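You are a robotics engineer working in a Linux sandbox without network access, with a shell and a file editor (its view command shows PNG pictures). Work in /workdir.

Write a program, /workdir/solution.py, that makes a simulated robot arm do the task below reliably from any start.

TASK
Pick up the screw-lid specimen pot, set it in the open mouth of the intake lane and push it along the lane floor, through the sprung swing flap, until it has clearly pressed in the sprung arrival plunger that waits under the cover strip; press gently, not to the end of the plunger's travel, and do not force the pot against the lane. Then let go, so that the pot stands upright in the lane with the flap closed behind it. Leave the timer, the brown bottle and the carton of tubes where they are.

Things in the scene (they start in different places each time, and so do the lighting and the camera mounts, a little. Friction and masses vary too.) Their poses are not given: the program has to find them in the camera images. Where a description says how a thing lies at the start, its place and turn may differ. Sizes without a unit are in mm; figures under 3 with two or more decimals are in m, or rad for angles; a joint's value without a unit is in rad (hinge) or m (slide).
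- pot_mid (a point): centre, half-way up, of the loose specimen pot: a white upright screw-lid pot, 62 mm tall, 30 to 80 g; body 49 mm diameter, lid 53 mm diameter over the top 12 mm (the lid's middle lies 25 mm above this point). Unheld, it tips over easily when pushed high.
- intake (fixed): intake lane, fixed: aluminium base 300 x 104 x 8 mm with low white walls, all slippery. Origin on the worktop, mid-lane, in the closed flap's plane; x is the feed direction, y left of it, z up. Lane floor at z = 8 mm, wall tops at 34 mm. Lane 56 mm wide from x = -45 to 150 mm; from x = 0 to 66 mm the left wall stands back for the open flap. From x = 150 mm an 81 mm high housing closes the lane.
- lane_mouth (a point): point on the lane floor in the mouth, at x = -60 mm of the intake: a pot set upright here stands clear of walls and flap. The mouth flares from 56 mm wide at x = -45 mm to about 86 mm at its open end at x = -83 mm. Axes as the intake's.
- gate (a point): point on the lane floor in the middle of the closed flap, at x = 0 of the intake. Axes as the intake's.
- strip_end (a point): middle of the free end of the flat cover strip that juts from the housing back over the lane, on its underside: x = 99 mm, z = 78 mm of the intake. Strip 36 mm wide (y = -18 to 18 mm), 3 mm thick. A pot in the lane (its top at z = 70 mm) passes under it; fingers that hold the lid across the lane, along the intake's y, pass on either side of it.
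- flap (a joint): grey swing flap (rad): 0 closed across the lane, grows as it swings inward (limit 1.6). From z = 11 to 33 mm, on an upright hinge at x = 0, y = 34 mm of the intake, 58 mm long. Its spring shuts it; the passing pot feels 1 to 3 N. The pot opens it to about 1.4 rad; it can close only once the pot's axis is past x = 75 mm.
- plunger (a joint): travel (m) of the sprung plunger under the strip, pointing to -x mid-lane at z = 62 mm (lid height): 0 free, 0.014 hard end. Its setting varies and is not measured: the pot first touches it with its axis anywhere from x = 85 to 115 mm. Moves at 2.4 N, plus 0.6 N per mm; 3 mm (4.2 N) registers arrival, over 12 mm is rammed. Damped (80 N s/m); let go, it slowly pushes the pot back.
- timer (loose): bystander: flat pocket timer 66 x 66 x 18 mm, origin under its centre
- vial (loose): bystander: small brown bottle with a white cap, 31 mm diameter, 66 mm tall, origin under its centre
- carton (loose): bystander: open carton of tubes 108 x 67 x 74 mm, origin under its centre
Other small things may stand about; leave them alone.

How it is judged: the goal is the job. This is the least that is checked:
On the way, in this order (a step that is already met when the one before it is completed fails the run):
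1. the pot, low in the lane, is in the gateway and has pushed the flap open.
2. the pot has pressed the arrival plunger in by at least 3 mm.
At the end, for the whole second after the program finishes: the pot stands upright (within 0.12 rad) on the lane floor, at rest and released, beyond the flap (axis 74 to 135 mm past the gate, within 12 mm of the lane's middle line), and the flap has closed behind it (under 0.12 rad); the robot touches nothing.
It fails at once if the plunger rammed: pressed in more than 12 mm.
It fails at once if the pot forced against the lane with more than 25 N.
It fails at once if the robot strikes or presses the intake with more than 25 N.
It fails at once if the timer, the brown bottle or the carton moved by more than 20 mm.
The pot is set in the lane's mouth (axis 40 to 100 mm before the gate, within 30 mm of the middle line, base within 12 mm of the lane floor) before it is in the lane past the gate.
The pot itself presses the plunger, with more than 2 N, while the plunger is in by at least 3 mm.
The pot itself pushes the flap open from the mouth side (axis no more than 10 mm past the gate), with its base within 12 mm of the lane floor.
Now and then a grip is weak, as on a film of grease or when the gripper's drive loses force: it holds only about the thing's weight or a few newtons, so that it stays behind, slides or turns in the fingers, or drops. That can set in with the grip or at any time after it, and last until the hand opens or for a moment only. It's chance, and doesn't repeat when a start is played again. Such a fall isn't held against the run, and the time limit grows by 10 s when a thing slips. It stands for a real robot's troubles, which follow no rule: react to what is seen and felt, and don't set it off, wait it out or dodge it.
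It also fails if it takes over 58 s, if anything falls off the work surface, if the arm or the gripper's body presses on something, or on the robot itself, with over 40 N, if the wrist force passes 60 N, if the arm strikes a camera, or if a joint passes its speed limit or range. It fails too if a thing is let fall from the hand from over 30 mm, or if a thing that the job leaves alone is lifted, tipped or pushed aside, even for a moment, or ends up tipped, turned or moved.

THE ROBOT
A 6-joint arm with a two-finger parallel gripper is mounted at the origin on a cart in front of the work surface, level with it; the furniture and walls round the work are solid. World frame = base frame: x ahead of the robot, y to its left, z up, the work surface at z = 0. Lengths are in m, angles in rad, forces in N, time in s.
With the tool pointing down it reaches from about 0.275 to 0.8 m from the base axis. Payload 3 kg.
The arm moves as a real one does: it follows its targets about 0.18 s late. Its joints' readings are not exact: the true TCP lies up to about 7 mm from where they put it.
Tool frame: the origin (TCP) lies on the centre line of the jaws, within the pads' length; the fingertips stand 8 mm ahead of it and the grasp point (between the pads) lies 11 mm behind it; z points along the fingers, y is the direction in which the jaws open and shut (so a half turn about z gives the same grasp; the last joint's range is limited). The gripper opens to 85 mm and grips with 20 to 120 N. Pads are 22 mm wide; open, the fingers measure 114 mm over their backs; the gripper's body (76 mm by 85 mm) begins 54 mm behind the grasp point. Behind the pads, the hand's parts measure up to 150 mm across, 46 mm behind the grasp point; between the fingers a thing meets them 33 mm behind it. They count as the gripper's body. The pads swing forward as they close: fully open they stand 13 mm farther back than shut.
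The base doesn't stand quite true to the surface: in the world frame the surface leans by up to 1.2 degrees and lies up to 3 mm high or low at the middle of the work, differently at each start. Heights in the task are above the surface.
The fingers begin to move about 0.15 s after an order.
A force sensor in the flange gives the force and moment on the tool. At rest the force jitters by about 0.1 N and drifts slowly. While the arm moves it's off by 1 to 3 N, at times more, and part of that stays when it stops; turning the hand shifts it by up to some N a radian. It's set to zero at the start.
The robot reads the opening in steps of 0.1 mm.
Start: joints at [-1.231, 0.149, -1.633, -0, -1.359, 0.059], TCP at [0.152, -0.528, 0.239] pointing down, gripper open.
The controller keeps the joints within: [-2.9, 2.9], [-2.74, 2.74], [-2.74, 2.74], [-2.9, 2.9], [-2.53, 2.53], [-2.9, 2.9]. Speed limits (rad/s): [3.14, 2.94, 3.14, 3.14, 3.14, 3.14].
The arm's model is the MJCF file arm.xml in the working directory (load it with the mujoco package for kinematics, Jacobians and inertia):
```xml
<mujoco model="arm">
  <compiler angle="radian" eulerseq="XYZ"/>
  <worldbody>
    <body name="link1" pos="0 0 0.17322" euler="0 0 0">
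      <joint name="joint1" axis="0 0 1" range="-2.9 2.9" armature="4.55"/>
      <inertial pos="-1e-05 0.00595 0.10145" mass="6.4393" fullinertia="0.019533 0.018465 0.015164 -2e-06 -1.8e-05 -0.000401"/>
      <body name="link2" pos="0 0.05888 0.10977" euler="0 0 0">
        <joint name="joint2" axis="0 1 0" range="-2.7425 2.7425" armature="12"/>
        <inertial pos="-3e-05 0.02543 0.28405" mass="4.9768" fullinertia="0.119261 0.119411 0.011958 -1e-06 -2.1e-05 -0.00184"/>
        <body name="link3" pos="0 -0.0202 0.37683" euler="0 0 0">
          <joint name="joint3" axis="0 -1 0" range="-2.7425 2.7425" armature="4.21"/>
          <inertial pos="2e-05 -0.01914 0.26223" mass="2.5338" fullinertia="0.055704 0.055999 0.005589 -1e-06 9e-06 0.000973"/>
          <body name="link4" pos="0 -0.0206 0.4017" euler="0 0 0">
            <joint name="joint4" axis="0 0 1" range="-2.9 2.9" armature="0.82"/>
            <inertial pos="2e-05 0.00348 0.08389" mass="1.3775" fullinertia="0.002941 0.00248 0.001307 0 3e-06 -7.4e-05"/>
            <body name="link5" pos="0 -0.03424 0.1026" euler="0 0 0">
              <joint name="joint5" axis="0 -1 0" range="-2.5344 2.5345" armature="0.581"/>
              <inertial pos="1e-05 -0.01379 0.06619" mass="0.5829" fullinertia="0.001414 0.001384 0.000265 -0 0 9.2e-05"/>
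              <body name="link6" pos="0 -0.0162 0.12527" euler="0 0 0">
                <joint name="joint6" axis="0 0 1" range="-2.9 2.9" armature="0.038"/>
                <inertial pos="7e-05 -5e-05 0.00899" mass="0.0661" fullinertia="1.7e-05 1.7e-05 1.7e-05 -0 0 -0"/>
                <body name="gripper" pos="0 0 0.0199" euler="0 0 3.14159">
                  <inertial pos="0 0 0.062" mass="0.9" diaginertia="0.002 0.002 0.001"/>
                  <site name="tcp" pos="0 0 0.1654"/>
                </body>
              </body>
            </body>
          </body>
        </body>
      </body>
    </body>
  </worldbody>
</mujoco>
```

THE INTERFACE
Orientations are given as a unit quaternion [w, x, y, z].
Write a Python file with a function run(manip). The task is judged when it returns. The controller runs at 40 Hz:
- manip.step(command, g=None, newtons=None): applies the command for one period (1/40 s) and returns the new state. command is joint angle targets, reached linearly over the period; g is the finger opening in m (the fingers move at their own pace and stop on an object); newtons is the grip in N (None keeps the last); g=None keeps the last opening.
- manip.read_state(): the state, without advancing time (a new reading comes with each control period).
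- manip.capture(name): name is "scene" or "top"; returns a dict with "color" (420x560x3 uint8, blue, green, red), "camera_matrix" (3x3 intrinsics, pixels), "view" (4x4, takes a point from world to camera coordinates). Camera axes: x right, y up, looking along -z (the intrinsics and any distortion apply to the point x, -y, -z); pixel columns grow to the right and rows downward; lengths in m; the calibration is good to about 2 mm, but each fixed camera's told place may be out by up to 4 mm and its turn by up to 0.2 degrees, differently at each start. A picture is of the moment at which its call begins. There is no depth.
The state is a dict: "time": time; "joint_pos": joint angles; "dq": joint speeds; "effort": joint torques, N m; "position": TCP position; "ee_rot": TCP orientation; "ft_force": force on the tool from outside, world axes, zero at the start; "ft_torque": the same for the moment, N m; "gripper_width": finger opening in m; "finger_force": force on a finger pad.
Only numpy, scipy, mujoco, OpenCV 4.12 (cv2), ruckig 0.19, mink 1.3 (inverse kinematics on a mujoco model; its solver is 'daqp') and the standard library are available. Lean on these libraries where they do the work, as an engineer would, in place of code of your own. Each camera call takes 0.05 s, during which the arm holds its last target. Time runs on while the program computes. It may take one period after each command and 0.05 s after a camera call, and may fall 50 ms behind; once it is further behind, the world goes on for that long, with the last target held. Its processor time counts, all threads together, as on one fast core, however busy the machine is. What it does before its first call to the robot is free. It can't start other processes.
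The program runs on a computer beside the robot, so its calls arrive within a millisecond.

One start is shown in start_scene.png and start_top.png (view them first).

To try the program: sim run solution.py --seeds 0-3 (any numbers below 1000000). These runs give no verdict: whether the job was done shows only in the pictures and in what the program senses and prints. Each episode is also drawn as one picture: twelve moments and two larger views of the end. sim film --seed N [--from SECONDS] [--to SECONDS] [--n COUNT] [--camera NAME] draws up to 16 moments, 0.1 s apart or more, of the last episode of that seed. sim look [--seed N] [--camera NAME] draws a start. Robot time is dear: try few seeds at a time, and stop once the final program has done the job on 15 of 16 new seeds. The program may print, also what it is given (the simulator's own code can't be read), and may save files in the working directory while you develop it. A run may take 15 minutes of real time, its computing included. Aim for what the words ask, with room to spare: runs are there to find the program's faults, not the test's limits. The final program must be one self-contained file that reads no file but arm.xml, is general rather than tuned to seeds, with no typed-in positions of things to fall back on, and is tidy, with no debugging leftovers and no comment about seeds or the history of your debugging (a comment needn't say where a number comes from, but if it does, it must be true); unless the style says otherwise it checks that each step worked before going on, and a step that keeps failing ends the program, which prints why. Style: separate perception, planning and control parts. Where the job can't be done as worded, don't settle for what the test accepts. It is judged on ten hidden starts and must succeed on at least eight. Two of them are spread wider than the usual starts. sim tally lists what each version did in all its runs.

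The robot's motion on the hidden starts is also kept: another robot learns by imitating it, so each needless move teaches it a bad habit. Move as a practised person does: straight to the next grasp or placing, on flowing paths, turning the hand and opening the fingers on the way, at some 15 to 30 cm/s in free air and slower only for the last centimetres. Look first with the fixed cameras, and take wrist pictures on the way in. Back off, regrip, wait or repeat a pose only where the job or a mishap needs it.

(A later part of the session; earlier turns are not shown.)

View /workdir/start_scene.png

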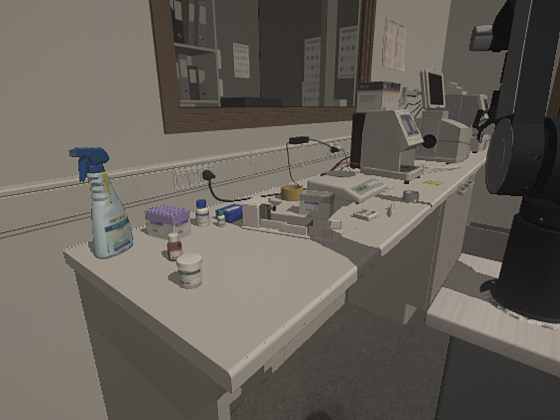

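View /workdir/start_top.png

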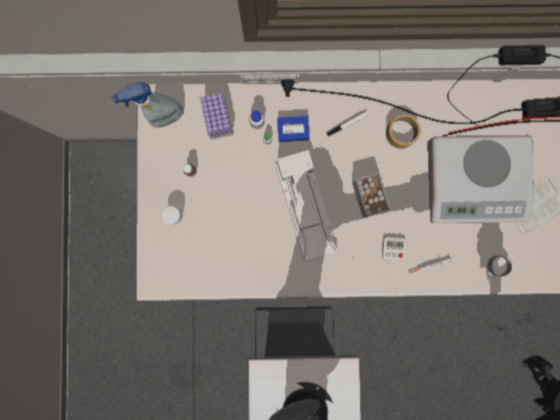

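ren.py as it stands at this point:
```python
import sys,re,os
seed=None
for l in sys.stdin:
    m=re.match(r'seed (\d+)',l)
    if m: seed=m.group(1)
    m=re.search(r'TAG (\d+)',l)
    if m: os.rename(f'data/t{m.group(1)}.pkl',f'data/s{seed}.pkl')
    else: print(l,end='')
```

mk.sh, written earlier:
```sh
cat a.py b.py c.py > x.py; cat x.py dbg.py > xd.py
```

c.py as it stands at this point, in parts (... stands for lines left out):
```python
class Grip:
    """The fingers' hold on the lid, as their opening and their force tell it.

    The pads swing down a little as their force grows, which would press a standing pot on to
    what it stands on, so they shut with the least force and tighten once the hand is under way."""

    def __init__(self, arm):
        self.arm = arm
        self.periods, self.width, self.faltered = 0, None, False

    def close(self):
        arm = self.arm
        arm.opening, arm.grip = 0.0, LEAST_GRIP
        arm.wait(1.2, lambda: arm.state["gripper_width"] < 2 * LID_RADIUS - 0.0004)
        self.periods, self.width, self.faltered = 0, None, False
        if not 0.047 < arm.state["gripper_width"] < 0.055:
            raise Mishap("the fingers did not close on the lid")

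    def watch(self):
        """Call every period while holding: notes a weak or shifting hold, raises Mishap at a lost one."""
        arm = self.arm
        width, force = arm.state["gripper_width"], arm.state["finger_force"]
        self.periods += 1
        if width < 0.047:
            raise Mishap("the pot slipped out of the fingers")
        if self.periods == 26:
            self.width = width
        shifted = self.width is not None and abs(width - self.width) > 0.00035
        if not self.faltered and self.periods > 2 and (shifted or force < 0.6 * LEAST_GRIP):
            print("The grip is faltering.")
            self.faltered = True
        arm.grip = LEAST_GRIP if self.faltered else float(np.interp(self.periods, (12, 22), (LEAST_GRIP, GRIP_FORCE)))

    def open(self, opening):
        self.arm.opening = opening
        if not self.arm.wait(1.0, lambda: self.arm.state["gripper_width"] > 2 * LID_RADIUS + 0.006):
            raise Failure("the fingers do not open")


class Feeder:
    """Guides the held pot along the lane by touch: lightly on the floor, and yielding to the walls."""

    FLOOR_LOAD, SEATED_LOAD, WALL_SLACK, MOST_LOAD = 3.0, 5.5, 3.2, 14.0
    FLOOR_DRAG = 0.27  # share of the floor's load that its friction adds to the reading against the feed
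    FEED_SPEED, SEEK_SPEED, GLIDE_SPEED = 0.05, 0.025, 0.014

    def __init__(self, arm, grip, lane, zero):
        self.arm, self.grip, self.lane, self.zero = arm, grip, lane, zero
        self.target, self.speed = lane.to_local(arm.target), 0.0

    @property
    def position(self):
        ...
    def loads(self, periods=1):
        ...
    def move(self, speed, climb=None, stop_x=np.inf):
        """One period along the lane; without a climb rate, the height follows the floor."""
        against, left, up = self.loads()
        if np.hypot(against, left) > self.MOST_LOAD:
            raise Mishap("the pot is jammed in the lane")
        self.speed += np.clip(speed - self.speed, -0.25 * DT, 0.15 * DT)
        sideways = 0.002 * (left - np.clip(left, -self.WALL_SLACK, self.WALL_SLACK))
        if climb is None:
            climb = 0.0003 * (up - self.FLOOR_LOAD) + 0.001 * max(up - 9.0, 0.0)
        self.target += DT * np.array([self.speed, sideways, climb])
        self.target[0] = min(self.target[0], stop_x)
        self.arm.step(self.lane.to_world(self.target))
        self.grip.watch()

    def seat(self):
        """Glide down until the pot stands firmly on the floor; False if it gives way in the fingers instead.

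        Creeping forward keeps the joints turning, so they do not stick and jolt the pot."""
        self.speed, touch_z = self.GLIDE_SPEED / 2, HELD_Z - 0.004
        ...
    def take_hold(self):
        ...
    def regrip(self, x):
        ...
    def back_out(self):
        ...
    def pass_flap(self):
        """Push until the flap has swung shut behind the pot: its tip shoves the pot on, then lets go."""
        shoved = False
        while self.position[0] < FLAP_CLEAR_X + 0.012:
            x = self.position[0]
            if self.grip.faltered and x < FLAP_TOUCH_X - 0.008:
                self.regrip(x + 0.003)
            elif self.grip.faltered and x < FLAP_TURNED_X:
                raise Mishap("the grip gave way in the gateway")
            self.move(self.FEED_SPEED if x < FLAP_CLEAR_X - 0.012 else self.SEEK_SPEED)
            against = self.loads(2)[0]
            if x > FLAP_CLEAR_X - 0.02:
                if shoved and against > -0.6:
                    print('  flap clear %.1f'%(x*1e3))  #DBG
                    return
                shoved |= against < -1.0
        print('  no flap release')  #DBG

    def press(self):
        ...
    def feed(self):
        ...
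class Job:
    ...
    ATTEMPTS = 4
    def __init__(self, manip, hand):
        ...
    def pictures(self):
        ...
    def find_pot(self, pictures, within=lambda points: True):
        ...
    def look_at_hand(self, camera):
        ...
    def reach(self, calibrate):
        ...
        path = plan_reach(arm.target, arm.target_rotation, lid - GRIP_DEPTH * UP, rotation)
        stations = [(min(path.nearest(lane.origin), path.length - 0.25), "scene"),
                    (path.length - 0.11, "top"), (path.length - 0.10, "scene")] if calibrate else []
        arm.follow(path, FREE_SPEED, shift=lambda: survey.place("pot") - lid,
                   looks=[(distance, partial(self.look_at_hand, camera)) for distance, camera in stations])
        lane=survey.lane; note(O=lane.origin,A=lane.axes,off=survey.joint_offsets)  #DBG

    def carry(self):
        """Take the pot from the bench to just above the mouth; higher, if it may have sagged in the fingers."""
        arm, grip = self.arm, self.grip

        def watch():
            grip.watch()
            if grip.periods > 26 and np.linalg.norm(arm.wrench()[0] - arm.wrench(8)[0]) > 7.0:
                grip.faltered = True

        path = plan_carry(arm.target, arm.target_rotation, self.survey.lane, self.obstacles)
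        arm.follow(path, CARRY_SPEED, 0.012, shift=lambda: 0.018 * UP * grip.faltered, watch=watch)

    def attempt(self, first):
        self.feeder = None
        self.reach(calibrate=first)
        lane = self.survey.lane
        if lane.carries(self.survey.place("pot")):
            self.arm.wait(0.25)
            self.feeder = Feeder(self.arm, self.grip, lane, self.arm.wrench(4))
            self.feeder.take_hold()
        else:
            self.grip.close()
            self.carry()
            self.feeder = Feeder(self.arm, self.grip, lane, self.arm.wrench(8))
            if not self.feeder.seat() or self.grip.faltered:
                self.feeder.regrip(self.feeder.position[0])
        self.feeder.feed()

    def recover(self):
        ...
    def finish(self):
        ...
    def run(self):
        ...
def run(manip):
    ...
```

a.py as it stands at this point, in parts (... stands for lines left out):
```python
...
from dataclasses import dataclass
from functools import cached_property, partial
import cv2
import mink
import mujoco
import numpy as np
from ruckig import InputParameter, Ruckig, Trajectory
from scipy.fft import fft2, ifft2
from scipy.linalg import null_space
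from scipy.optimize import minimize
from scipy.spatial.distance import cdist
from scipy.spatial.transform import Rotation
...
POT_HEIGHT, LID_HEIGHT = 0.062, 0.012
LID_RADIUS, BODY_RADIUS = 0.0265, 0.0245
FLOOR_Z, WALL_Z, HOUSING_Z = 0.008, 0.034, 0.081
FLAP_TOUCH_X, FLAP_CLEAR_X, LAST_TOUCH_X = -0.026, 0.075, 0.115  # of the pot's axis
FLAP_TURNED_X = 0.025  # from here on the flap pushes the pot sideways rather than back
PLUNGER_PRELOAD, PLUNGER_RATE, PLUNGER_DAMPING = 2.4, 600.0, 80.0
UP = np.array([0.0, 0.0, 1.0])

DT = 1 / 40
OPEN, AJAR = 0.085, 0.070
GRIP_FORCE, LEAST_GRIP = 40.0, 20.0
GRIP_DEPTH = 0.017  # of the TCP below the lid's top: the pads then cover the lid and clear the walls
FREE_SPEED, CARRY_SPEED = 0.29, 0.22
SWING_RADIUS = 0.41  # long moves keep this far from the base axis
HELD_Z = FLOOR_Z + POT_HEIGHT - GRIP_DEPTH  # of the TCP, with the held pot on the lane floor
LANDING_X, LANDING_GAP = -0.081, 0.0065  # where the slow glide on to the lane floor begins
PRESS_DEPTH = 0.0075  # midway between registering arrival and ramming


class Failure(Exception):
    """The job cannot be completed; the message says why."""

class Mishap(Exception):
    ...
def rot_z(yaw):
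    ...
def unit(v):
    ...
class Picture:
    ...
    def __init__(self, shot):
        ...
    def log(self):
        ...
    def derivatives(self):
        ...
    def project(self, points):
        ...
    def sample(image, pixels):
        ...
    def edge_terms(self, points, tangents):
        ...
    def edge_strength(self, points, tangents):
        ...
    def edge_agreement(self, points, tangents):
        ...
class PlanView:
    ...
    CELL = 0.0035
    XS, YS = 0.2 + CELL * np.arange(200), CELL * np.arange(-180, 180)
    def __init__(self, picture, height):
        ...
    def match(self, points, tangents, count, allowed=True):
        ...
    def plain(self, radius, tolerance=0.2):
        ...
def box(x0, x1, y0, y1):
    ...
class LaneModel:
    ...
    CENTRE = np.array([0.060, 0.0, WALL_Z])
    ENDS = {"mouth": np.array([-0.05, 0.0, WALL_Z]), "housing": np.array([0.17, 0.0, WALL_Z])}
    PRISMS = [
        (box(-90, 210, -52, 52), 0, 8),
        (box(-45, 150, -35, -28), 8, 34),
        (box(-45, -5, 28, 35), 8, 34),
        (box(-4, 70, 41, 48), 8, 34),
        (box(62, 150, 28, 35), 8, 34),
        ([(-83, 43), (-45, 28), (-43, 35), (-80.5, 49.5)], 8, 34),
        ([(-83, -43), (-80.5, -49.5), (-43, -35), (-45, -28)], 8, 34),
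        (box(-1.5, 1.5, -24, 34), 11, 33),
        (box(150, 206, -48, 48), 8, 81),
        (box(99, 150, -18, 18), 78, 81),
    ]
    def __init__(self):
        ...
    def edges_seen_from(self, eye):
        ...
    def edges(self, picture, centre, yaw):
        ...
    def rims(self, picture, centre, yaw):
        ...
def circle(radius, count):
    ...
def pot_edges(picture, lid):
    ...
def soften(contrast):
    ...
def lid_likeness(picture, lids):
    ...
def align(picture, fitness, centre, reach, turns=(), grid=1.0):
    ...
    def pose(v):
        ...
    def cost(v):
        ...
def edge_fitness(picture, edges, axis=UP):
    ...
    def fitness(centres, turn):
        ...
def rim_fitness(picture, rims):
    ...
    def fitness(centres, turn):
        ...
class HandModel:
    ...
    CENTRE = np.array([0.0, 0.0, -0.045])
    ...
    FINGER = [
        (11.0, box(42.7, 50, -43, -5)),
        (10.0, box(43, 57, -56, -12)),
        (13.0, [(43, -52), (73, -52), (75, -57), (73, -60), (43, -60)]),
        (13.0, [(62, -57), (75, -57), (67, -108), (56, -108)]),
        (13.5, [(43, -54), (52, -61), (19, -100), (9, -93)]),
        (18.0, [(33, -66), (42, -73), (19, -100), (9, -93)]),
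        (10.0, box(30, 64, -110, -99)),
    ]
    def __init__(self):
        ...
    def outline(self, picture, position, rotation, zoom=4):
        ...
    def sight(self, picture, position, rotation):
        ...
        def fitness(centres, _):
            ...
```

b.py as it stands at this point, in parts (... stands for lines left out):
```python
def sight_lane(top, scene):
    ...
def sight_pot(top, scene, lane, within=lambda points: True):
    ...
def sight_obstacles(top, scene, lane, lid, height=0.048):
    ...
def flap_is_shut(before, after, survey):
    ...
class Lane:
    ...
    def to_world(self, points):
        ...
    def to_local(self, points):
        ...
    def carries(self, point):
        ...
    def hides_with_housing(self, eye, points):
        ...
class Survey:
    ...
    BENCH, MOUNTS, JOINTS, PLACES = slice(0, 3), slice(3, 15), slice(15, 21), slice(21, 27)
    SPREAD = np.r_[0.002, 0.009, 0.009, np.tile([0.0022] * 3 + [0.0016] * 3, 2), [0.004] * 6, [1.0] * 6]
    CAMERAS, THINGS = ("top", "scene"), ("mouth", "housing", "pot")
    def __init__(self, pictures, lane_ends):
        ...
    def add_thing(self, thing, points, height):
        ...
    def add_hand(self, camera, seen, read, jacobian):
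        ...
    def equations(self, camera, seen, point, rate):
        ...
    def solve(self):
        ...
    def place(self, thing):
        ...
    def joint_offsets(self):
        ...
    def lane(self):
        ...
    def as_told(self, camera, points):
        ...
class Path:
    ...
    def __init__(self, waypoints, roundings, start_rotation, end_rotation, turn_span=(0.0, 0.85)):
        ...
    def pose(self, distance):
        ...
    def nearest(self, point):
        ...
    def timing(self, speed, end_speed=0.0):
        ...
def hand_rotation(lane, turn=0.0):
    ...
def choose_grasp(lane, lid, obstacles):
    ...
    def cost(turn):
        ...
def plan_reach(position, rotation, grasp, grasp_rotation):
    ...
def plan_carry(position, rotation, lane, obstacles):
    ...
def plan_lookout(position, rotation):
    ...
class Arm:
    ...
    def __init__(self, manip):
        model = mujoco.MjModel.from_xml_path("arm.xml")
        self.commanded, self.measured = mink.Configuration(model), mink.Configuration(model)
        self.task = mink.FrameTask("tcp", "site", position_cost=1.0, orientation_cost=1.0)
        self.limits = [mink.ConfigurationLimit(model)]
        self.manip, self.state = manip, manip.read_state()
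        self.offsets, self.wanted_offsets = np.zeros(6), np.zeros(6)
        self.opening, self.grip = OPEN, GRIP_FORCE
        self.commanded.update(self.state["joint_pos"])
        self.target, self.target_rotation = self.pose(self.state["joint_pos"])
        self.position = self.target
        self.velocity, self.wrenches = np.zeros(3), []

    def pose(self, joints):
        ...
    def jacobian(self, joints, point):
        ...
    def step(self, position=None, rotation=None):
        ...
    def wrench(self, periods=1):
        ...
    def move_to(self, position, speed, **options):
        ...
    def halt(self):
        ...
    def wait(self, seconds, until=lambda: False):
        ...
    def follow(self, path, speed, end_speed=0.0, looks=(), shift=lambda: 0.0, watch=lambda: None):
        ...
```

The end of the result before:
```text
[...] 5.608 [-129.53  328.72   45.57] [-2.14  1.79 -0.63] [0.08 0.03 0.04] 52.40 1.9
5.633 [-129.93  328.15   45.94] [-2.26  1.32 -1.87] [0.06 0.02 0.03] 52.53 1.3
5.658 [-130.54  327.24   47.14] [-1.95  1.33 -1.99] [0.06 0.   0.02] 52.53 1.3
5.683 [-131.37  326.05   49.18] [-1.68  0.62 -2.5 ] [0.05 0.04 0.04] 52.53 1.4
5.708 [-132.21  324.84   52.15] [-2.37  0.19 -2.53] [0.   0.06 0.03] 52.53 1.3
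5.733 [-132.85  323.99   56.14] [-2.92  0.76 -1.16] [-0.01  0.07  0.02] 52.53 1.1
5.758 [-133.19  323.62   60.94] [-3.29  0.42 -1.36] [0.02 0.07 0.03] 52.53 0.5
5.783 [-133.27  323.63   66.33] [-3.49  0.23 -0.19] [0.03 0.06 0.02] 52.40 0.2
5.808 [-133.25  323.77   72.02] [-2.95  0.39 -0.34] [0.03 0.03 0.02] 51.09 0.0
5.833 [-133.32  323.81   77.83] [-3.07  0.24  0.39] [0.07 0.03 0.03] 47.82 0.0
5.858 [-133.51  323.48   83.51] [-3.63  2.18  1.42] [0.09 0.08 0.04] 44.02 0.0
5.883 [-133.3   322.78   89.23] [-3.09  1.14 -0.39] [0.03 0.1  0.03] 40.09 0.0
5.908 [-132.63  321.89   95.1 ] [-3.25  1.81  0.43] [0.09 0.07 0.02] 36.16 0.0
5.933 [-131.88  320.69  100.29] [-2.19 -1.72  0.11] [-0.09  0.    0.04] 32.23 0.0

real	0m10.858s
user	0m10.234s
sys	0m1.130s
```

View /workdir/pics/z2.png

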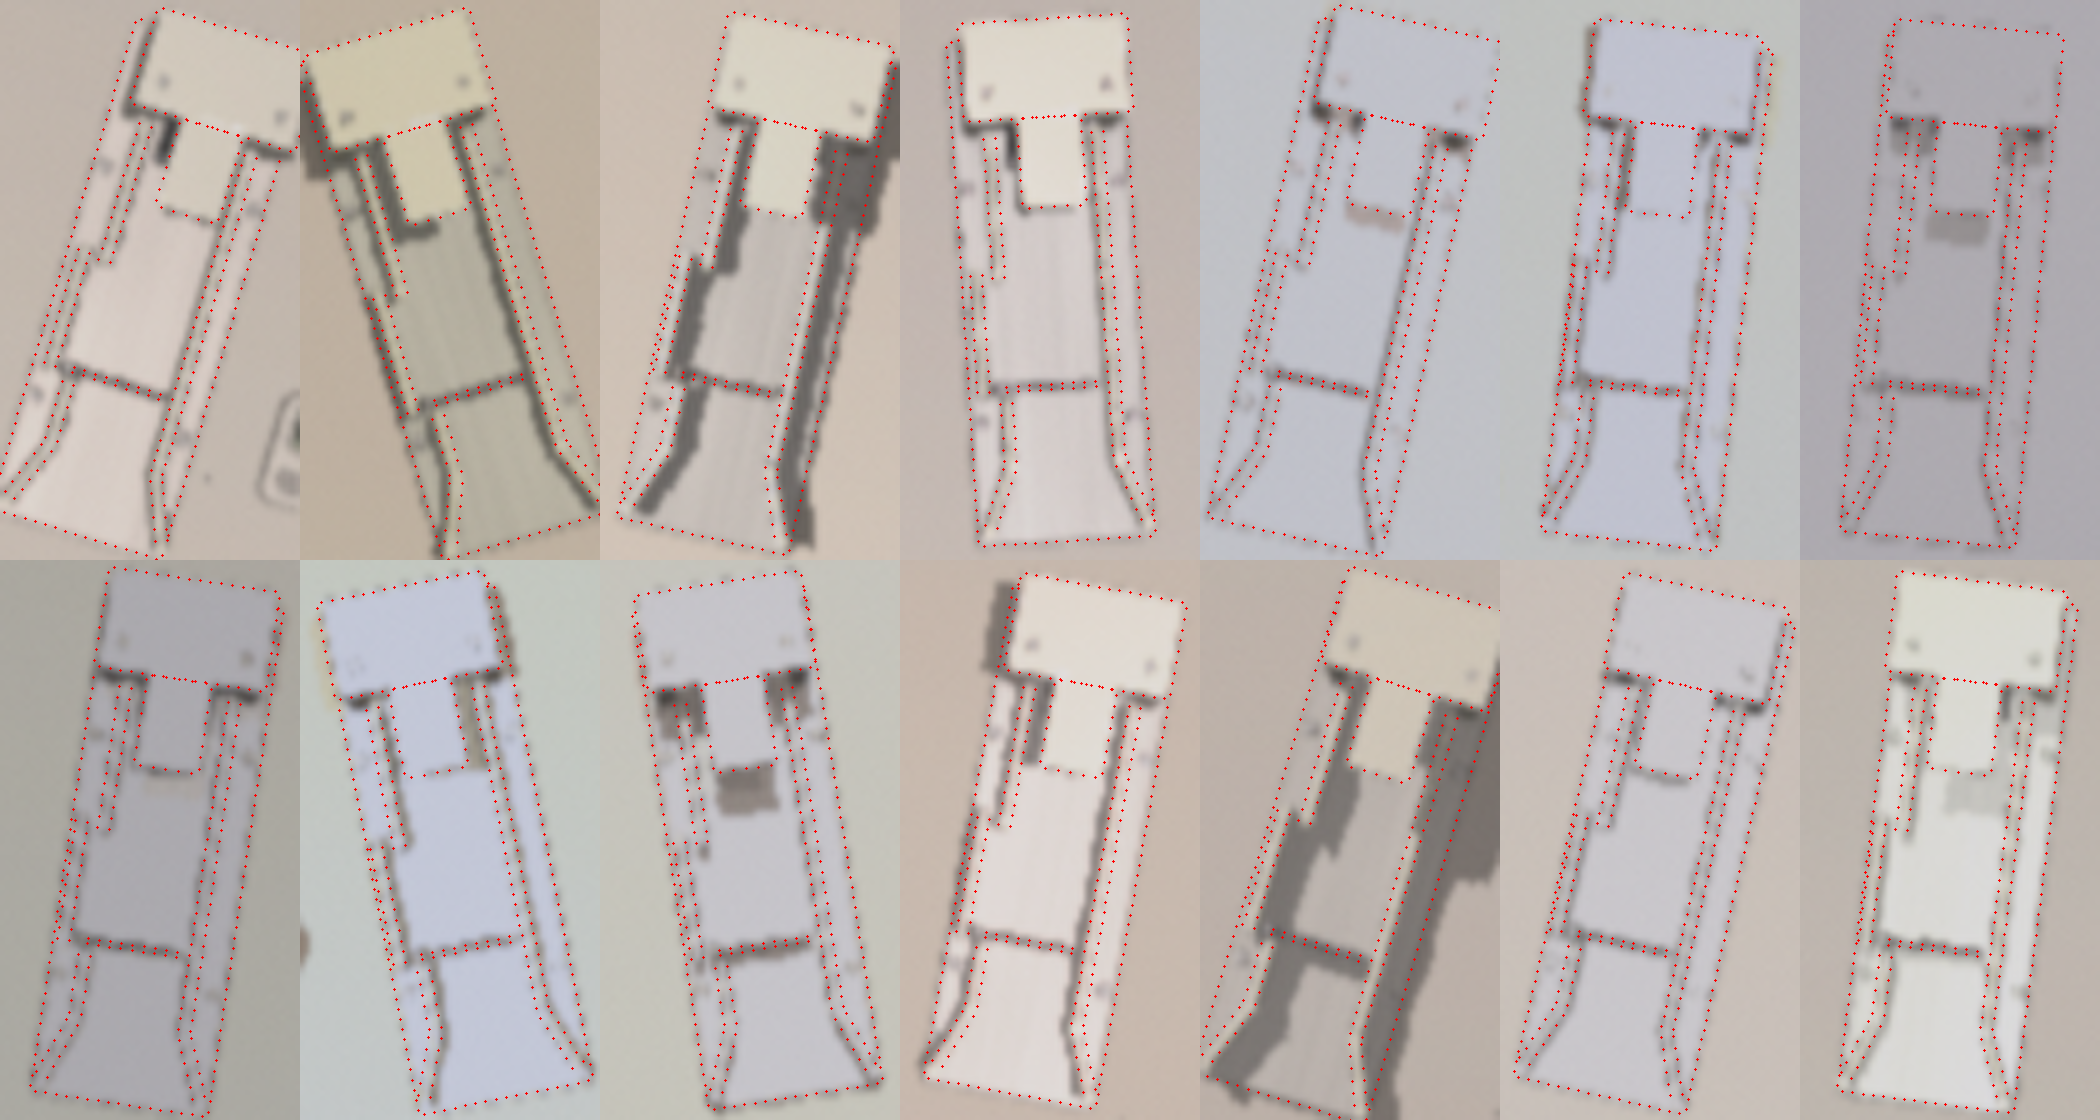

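```bash
cd /workdir; python - <<'E'
c=open('c.py').read()
i=c.index("class Grip"); j=c.index("    def open(self")
c=c[:i]+'''class Grip:
    """The fingers' hold on the lid, as their opening and their force tell it.

    The hold is light until the flap calls for more: the pads swing down as their force grows,
    which presses a standing pot, and a light hold yields if the pot meets a wall."""

    def __init__(self, arm):
        self.arm = arm
        self.steady, self.width, self.faltered = 0, 0.0, False

    def close(self):
        arm = self.arm
        arm.opening, arm.grip = 0.0, LIGHT_GRIP
        arm.wait(1.2, lambda: arm.state["gripper_width"] < 2 * LID_RADIUS - 0.0002)
        self.steady, self.faltered = 0, False
        if not 0.047 < arm.state["gripper_width"] < 0.055:
            raise Mishap("the fingers did not close on the lid")

    def watch(self, firm=False):
        """Call every period while holding: notes a weak or shifting hold, raises Mishap at a lost one."""
        arm = self.arm
        width, force = arm.state["gripper_width"], arm.state["finger_force"]
        if width < 0.047:
            raise Mishap("the pot slipped out of the fingers")
        if self.steady < 10:
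            self.width = width
        if not self.faltered and (abs(width - self.width) > 0.00035 or force < 0.6 * LIGHT_GRIP):
            print("The grip is faltering.")
            self.faltered = True
        grip = min(arm.grip + 2.0, FIRM_GRIP) if firm and not self.faltered else LIGHT_GRIP
        self.steady, arm.grip = self.steady + 1 if grip == arm.grip else 0, grip

'''+c[j:]
i=c.index("        if np.hypot(against, left) > self.MOST"); j=c.index("    def seat(")
c=c[:i]+'''        if np.hypot(against, left) > self.MOST_LOAD:
            raise Mishap("the pot is jammed in the lane")
        at_flap = self.position[0] > FLAP_TOUCH_X - 0.008
        slack = self.FLAP_SIDE_LOAD if at_flap and left < 0 else self.WALL_LOAD
        wall = left - np.clip(left, -slack, slack)
        self.speed += np.clip(speed - self.speed, -0.25 * DT, 0.15 * DT)
        if abs(wall) > 2.0:
            self.speed = min(self.speed, 0.008)
        if climb is None:
            climb = 0.0003 * (up - self.FLOOR_LOAD) + 0.001 * max(up - 9.0, 0.0)
        self.target += DT * np.array([self.speed, np.clip(0.003 * wall, -0.015, 0.015), climb])
        self.target[0] = min(self.target[0], stop_x)
        self.arm.step(self.lane.to_world(self.target))
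        self.grip.watch(firm=at_flap)

'''+c[j:]
c=c.replace("    FLOOR_LOAD, SEATED_LOAD, WALL_SLACK, MOST_LOAD = 3.0, 5.5, 3.2, 14.0\n","    FLOOR_LOAD, SEATED_LOAD, WALL_LOAD, FLAP_SIDE_LOAD, MOST_LOAD = 3.0, 5.5, 1.2, 3.4, 15.0\n")
c=c.replace("    FEED_SPEED, SEEK_SPEED, GLIDE_SPEED = 0.05, 0.025, 0.014","    GLIDE_SPEED, FUNNEL_SPEED, FEED_SPEED, SEEK_SPEED = 0.014, 0.035, 0.06, 0.025")
c=c.replace("            self.move(self.FEED_SPEED if x < FLAP_CLEAR_X - 0.012 else self.SEEK_SPEED)\n","""            self.move(self.FUNNEL_SPEED if x < FLAP_TOUCH_X - 0.018
                      else self.FEED_SPEED if x < FLAP_CLEAR_X - 0.014 else self.SEEK_SPEED)
""")
i=c.index("    def carry("); j=c.index("    def attempt(")
c=c[:i]+'''    def carry(self):
        """Take the pot from the bench to just above the mouth; less low if it may have sagged in the fingers."""
        arm, grip, lane = self.arm, self.grip, self.survey.lane

        def allowance():
            return 0.016 * UP * (grip.faltered and abs(lane.to_local(arm.target)[1]) < 0.05)

        def watch():
            grip.watch()
            grip.faltered |= grip.steady > 25 and np.linalg.norm(arm.wrench()[0] - arm.wrench(8)[0]) > 7.0

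        path = plan_carry(arm.target, arm.target_rotation, lane, self.obstacles)
        arm.follow(path, CARRY_SPEED, 0.012, shift=allowance, watch=watch)

'''+c[j:]
open('c.py','w').write(c)
a=open('a.py').read().replace("GRIP_FORCE, LEAST_GRIP = 40.0, 20.0","LIGHT_GRIP, FIRM_GRIP = 20.0, 40.0").replace("LANDING_GAP = -0.081, 0.0065","LANDING_GAP = -0.081, 0.0075");open('a.py','w').write(a)
b=open('b.py').read().replace("OPEN, GRIP_FORCE","OPEN, LIGHT_GRIP");open('b.py','w').write(b)
E
cat > inj.py <<'E'

# test only: emulate a weak grip by holding the fingers at the lid's width
_step0=_Log.step
def _step(s,c,g=None,newtons=None):
    if not hasattr(s,'inj'): s.inj=0; s.cfg=None; s.last=None
    ns=[k for i,k in s.notes if 'O' in k]
    if ns and s.cfg is None:
        s.cfg=min(CFG,key=lambda k:abs(k[0]-ns[0]['O'][1])); print('INJ cfg',s.cfg)
    if s.cfg and s.rows and s.inj==0 and s.rows[-1]['finger_force']>10:
        p=(s.rows[-1]['position']-ns[0]['O'])@ns[0]['A']
        if eval(s.cfg[1],dict(x=p[0],y=p[1],z=p[2])): s.inj=1; s.t0=s.rows[-1]['time']; s.last=s.rows[-1]; print('INJ on',s.t0,p.round(3)); s.lost=0
    if s.inj==1:
        s.lost=s.lost+1 if s.rows[-1]['finger_force']<.05 else 0
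        if g>0.06 or s.rows[-1]['time']-s.t0>s.cfg[3] or s.lost>6: s.inj=2; print('INJ off',s.rows[-1]['time'])
        else: g=s.cfg[2]
    st=_step0(s,c,g,newtons)
    if s.inj==1 and s.cfg[4]: st=dict(st,finger_force=s.last['finger_force'],gripper_width=s.last['gripper_width'])
    return st
_Log.step=_step
E
sh mk.sh; sim run xd.py --seeds 8,10,12,17 | python ren.py; python plot.py 8:5:22 12:5:22
```

View /workdir/pics/p.png

```text
seed 8: ran (15.55 s, 0.68 s of it while the program computed)
  peaks (forces smoothed over 0.04 s; joint_speed as a share of its limit): {'wrist_N': 10.95, 'joint_speed': 0.23}
  printed:
      lane 0.62 0.17 0.66 yaw 9.81 pitch 2.2 [548.  143.9  33.9]
      pot cand 2.52 [491. 267.  66.] [-5.  8.  1.]
      pot cand 1.42 [ 558. -186.   78.] [-11.   8.  -2.]
      scene [431.  53. 207.] [3.5 0.8 5.9]
      top [465. 184. 188.] [-0.7  5.   0.4]
      scene [478. 229. 177.] [3.8 1.3 6. ]
      seated [-67.7   0.1  54. ] 8.1
      flap clear 77.5
      touch 114.3 travel 6.6 depth 6.6
    The plunger is pressed in by about 7 mm.
      flap [0.36 0.33]
    Done: the pot stands in the lane behind the shut flap.
seed 10: ran (14.04 s, 0.37 s of it while the program computed)
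  peaks (forces smoothed over 0.04 s; joint_speed as a share of its limit): {'wrist_N': 12.02, 'joint_speed': 0.23}
  printed:
      lane 0.72 0.23 0.63 yaw -11.99 pitch 14.2 [552.3  14.6  33.9]
      pot cand 2.47 [435. 217.  67.] [-1. -1. -0.]
      pot cand 1.40 [ 538. -146.   79.] [-14.  14.  -2.]
      scene [397.  -4. 211.] [ 1.3 -0.   3.9]
      top [420. 130. 193.] [-0.2  7.1  0.4]
      scene [427. 177. 182.] [1.7 0.2 3.6]
      seated [-69.7  -0.2  54.8] 7.3917
      flap clear 74.9
      touch 91.6 travel 6.8 depth 6.5
    The plunger is pressed in by about 6 mm.
      flap [0.3  0.31]
    Done: the pot stands in the lane behind the shut flap.
seed 12: ran (15.52 s, 0.42 s of it while the program computed)
  peaks (forces smoothed over 0.04 s; joint_speed as a share of its limit): {'wrist_N': 12.85, 'joint_speed': 0.24}
  printed:
      lane 0.59 0.13 0.71 yaw -11.10 pitch -13.5 [544.2 138.   33.7]
      pot cand 2.46 [495. 369.  64.] [-12.   5.   1.]
      scene [434. 108. 209.] [ 0.4 -0.6  4.2]
      top [470. 284. 186.] [1.  9.2 1.6]
      scene [481. 331. 177.] [1.6 0.1 3.9]
      seated [-67.3  -0.   54. ] 8.425
      flap clear 75.0
      touch 104.5 travel 6.5 depth 7.0
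    The plunger is pressed in by about 7 mm.
      flap [0.45 0.45]
    Done: the pot stands in the lane behind the shut flap.
seed 17: ran (15.01 s, 0.41 s of it while the program computed)
  peaks (forces smoothed over 0.04 s; joint_speed as a share of its limit): {'wrist_N': 12.02, 'joint_speed': 0.25}
  printed:
      lane 0.64 0.15 0.65 yaw -4.73 pitch -15.6 [598.  -90.9  33.7]
      pot cand 2.63 [417. 222.  66.] [4. 3. 0.]
      scene [372. -92. 225.] [6.6 2.2 3.2]
      top [405. 131. 192.] [-5.1  5.6  0.7]
      scene [410. 178. 183.] [5.  2.3 3.5]
      seated [-62.4  -0.5  52.3] 8.5583
      flap clear 78.3
      touch 92.5 travel 6.5 depth 6.5
    The plunger is pressed in by about 6 mm.
      flap [0.4  0.42]
    Done: the pot stands in the lane behind the shut flap.
seed 8 drawn, picture: /workdir/pics/film_47_8.png
seed 10 drawn, picture: /workdir/pics/film_47_10.png
seed 12 drawn, picture: /workdir/pics/film_47_12.png
seed 17 drawn, picture: /workdir/pics/film_47_17.png
4 run
```

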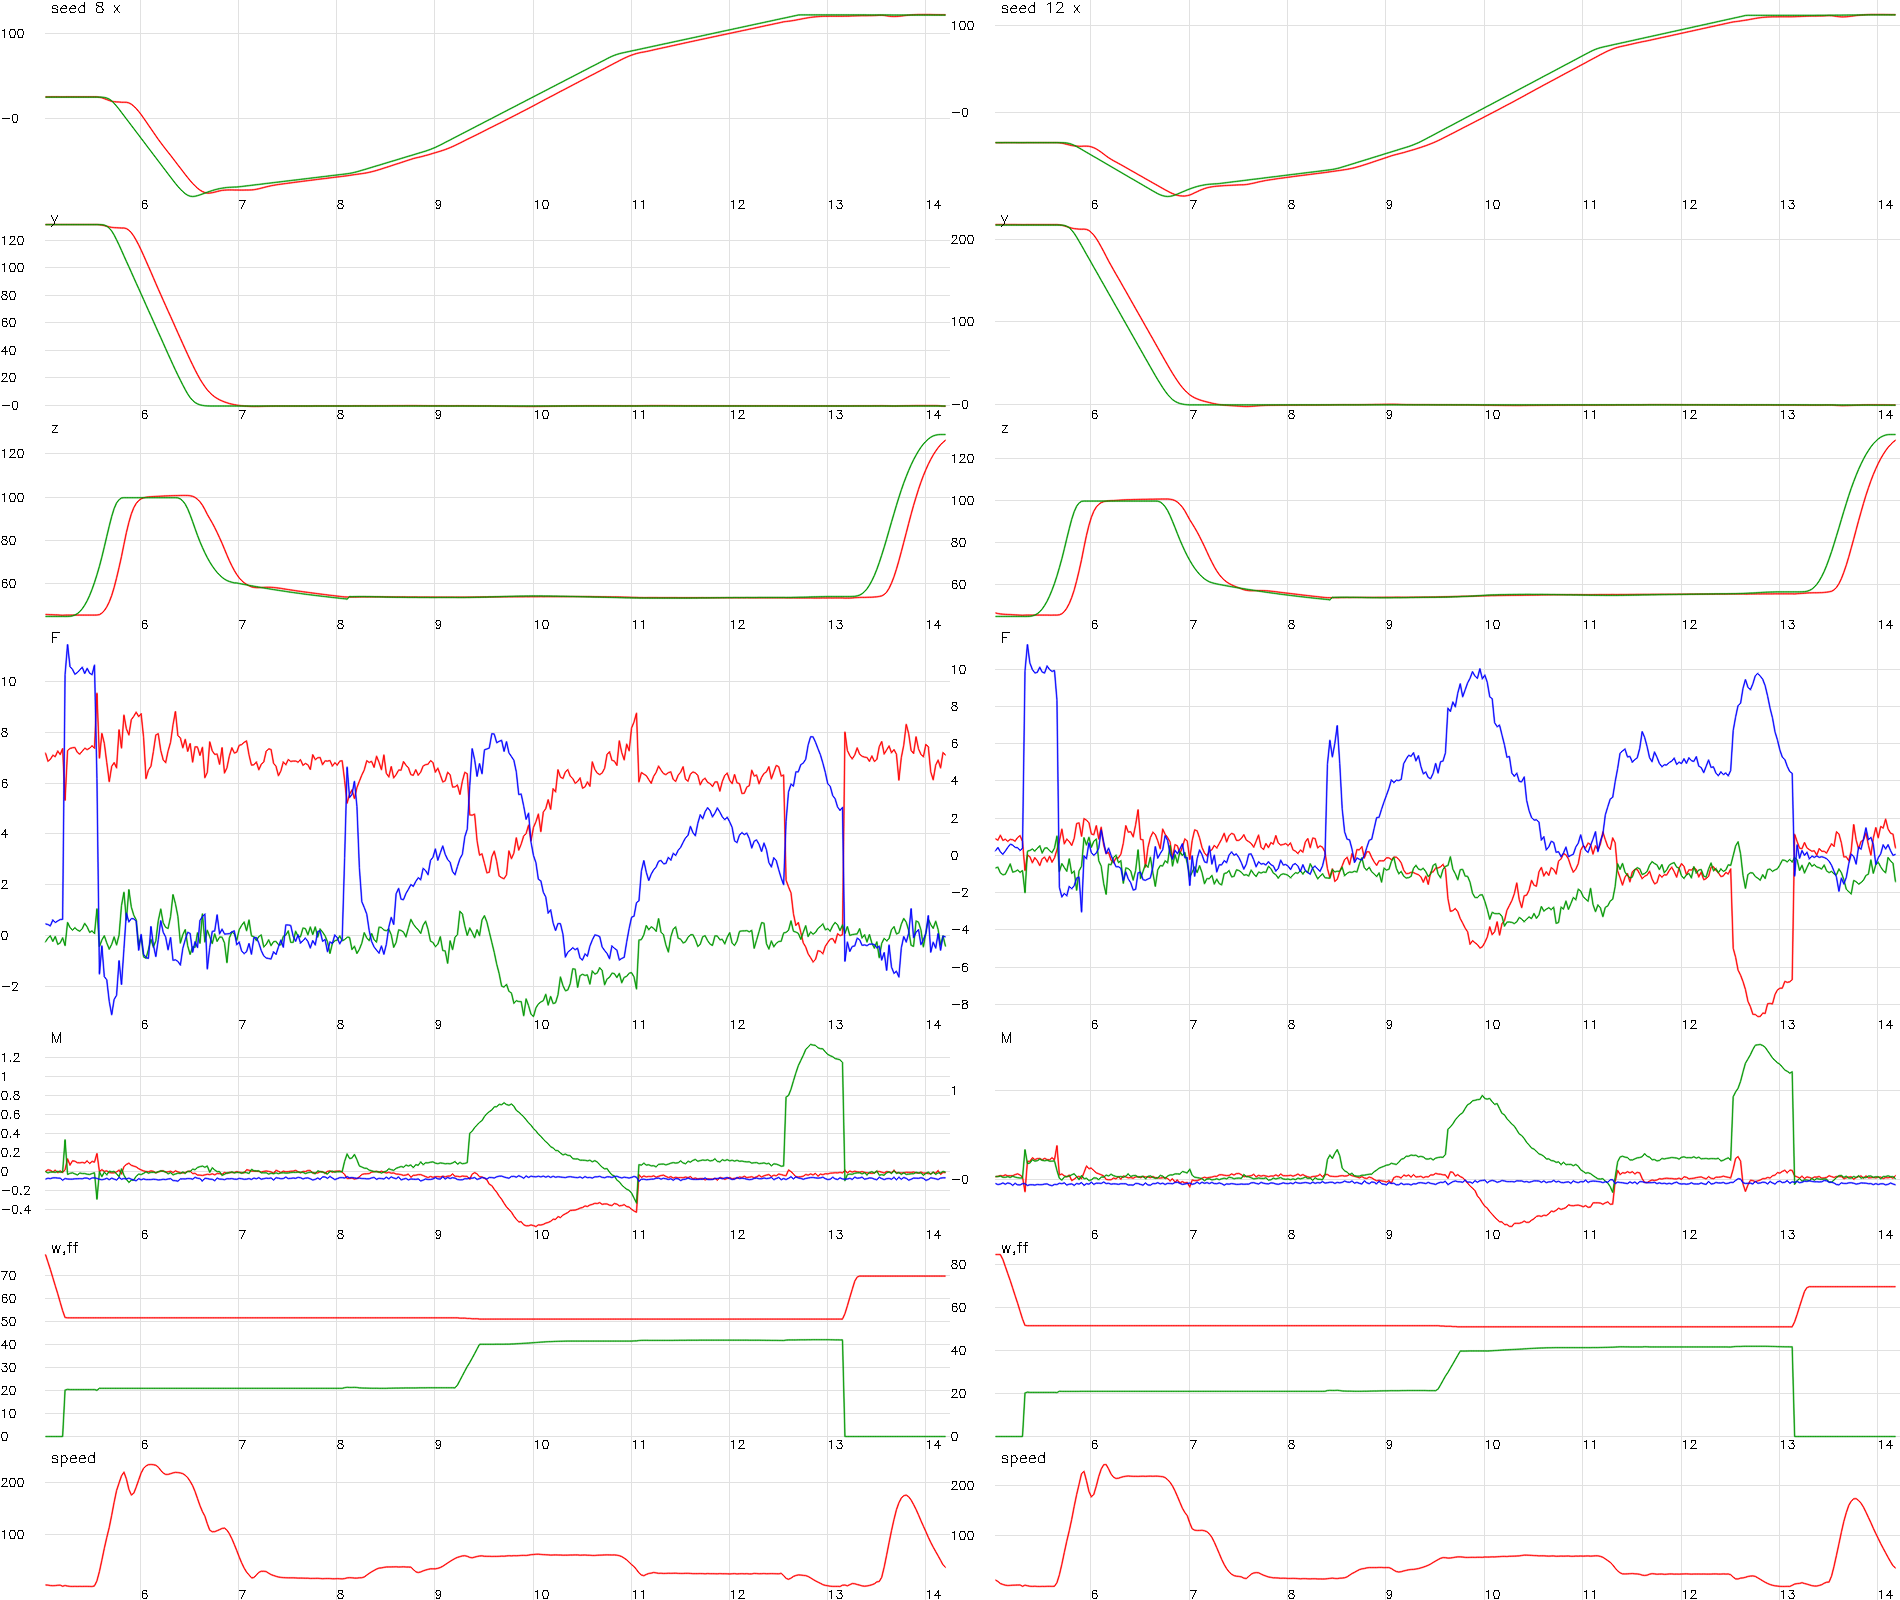

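```bash
cd /workdir; (cat xd.py; echo "CFG=[(.134,'x>-.012 and abs(y)<.01',.0523,99,0),(.027,'x>-.05 and abs(y)<.01',.0523,99,1),(-.086,'x>.08 and abs(y)<.01',.0523,99,1),(.068,'y<.17',.0545,.3,0)]"; cat inj.py) > xi.py; sim run xi.py --seeds 8,10,17,9 | python ren.py | grep -v -e ' scene \[' -e ' top \[' -e ' lane 0'; python plot.py 8:8:14 10:7.3:14
```

View /workdir/pics/p.png

```text
seed 8: ran (22.79 s, 0.37 s of it while the program computed)
  peaks (forces smoothed over 0.04 s; joint_speed as a share of its limit): {'wrist_N': 18.6, 'joint_speed': 0.23}
  printed:
      pot cand 2.52 [491. 267.  66.] [-5.  8.  1.]
      pot cand 1.42 [ 558. -186.   78.] [-11.   8.  -2.]
    INJ cfg (0.134, 'x>-.012 and abs(y)<.01', 0.0523, 99, 0)
      seated [-67.7   0.1  54. ] 7.7
    INJ on 9.225 [-0.011 -0.002  0.05 ]
    The grip is faltering.
    Mishap: the grip gave way in the gateway.
      at [ 0.003  -0.0002  0.0541] 9.4
    INJ off 10.525
      pot cand 1.90 [455. 127.  66.] [ 12. -11.  -0.]
      flap clear 77.5
      touch 115.4 travel 6.7 depth 7.0
    The plunger is pressed in by about 7 mm.
      flap [0.36 0.33]
    Done: the pot stands in the lane behind the shut flap.
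seed 10: ran (13.94 s, 0.27 s of it while the program computed)
  peaks (forces smoothed over 0.04 s; joint_speed as a share of its limit): {'wrist_N': 11.96, 'joint_speed': 0.23}
  printed:
      pot cand 2.47 [435. 217.  67.] [-1. -1. -0.]
      pot cand 1.40 [ 538. -146.   79.] [-14.  14.  -2.]
    INJ cfg (0.027, 'x>-.05 and abs(y)<.01', 0.0523, 99, 1)
      seated [-69.8   0.   54.8] 7.2917
    INJ on 8.0417 [-0.05  -0.002  0.052]
      flap clear 74.9
      touch 91.6 travel 6.9 depth 6.8
    The plunger is pressed in by about 7 mm.
    INJ off 11.3917
      flap [0.3  0.31]
    Done: the pot stands in the lane behind the shut flap.
seed 17: ran (14.79 s, 0.22 s of it while the program computed)
  peaks (forces smoothed over 0.04 s; joint_speed as a share of its limit): {'wrist_N': 11.96, 'joint_speed': 0.25}
  printed:
      pot cand 2.63 [417. 222.  66.] [4. 3. 0.]
    INJ cfg (-0.086, 'x>.08 and abs(y)<.01', 0.0523, 99, 1)
      seated [-62.4  -0.5  52.3] 8.3667
      flap clear 78.3
    INJ on 11.4417 [ 0.08  -0.003  0.048]
      touch 92.4 travel 6.7 depth 7.0
    The plunger is pressed in by about 7 mm.
    INJ off 12.2417
      flap [0.4  0.41]
    Done: the pot stands in the lane behind the shut flap.
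seed 9: ran (10.58 s, 0.23 s of it while the program computed)
  peaks (forces smoothed over 0.04 s; joint_speed as a share of its limit): {'wrist_N': 9.06, 'joint_speed': 0.23}
  printed:
      pot cand 2.56 [555. 357.  63.] [-19.   9.   1.]
      pot cand 1.40 [ 363. -432.   82.] [ 6.  3. -2.]
    INJ cfg (0.068, 'y<.17', 0.0545, 0.3, 0)
    INJ on 6.325 [0.    0.169 0.096]
    The grip is faltering.
    INJ off 6.65
    Mishap: the pot slipped out of the fingers.
      at [-0.0608  0.0697  0.1014] 6.875
    Stopped: no upright pot is to be seen.
seed 8 drawn, picture: /workdir/pics/film_51_8.png
seed 9 drawn, picture: /workdir/pics/film_51_9.png
seed 10 drawn, picture: /workdir/pics/film_51_10.png
seed 17 drawn, picture: /workdir/pics/film_51_17.png
4 run
```

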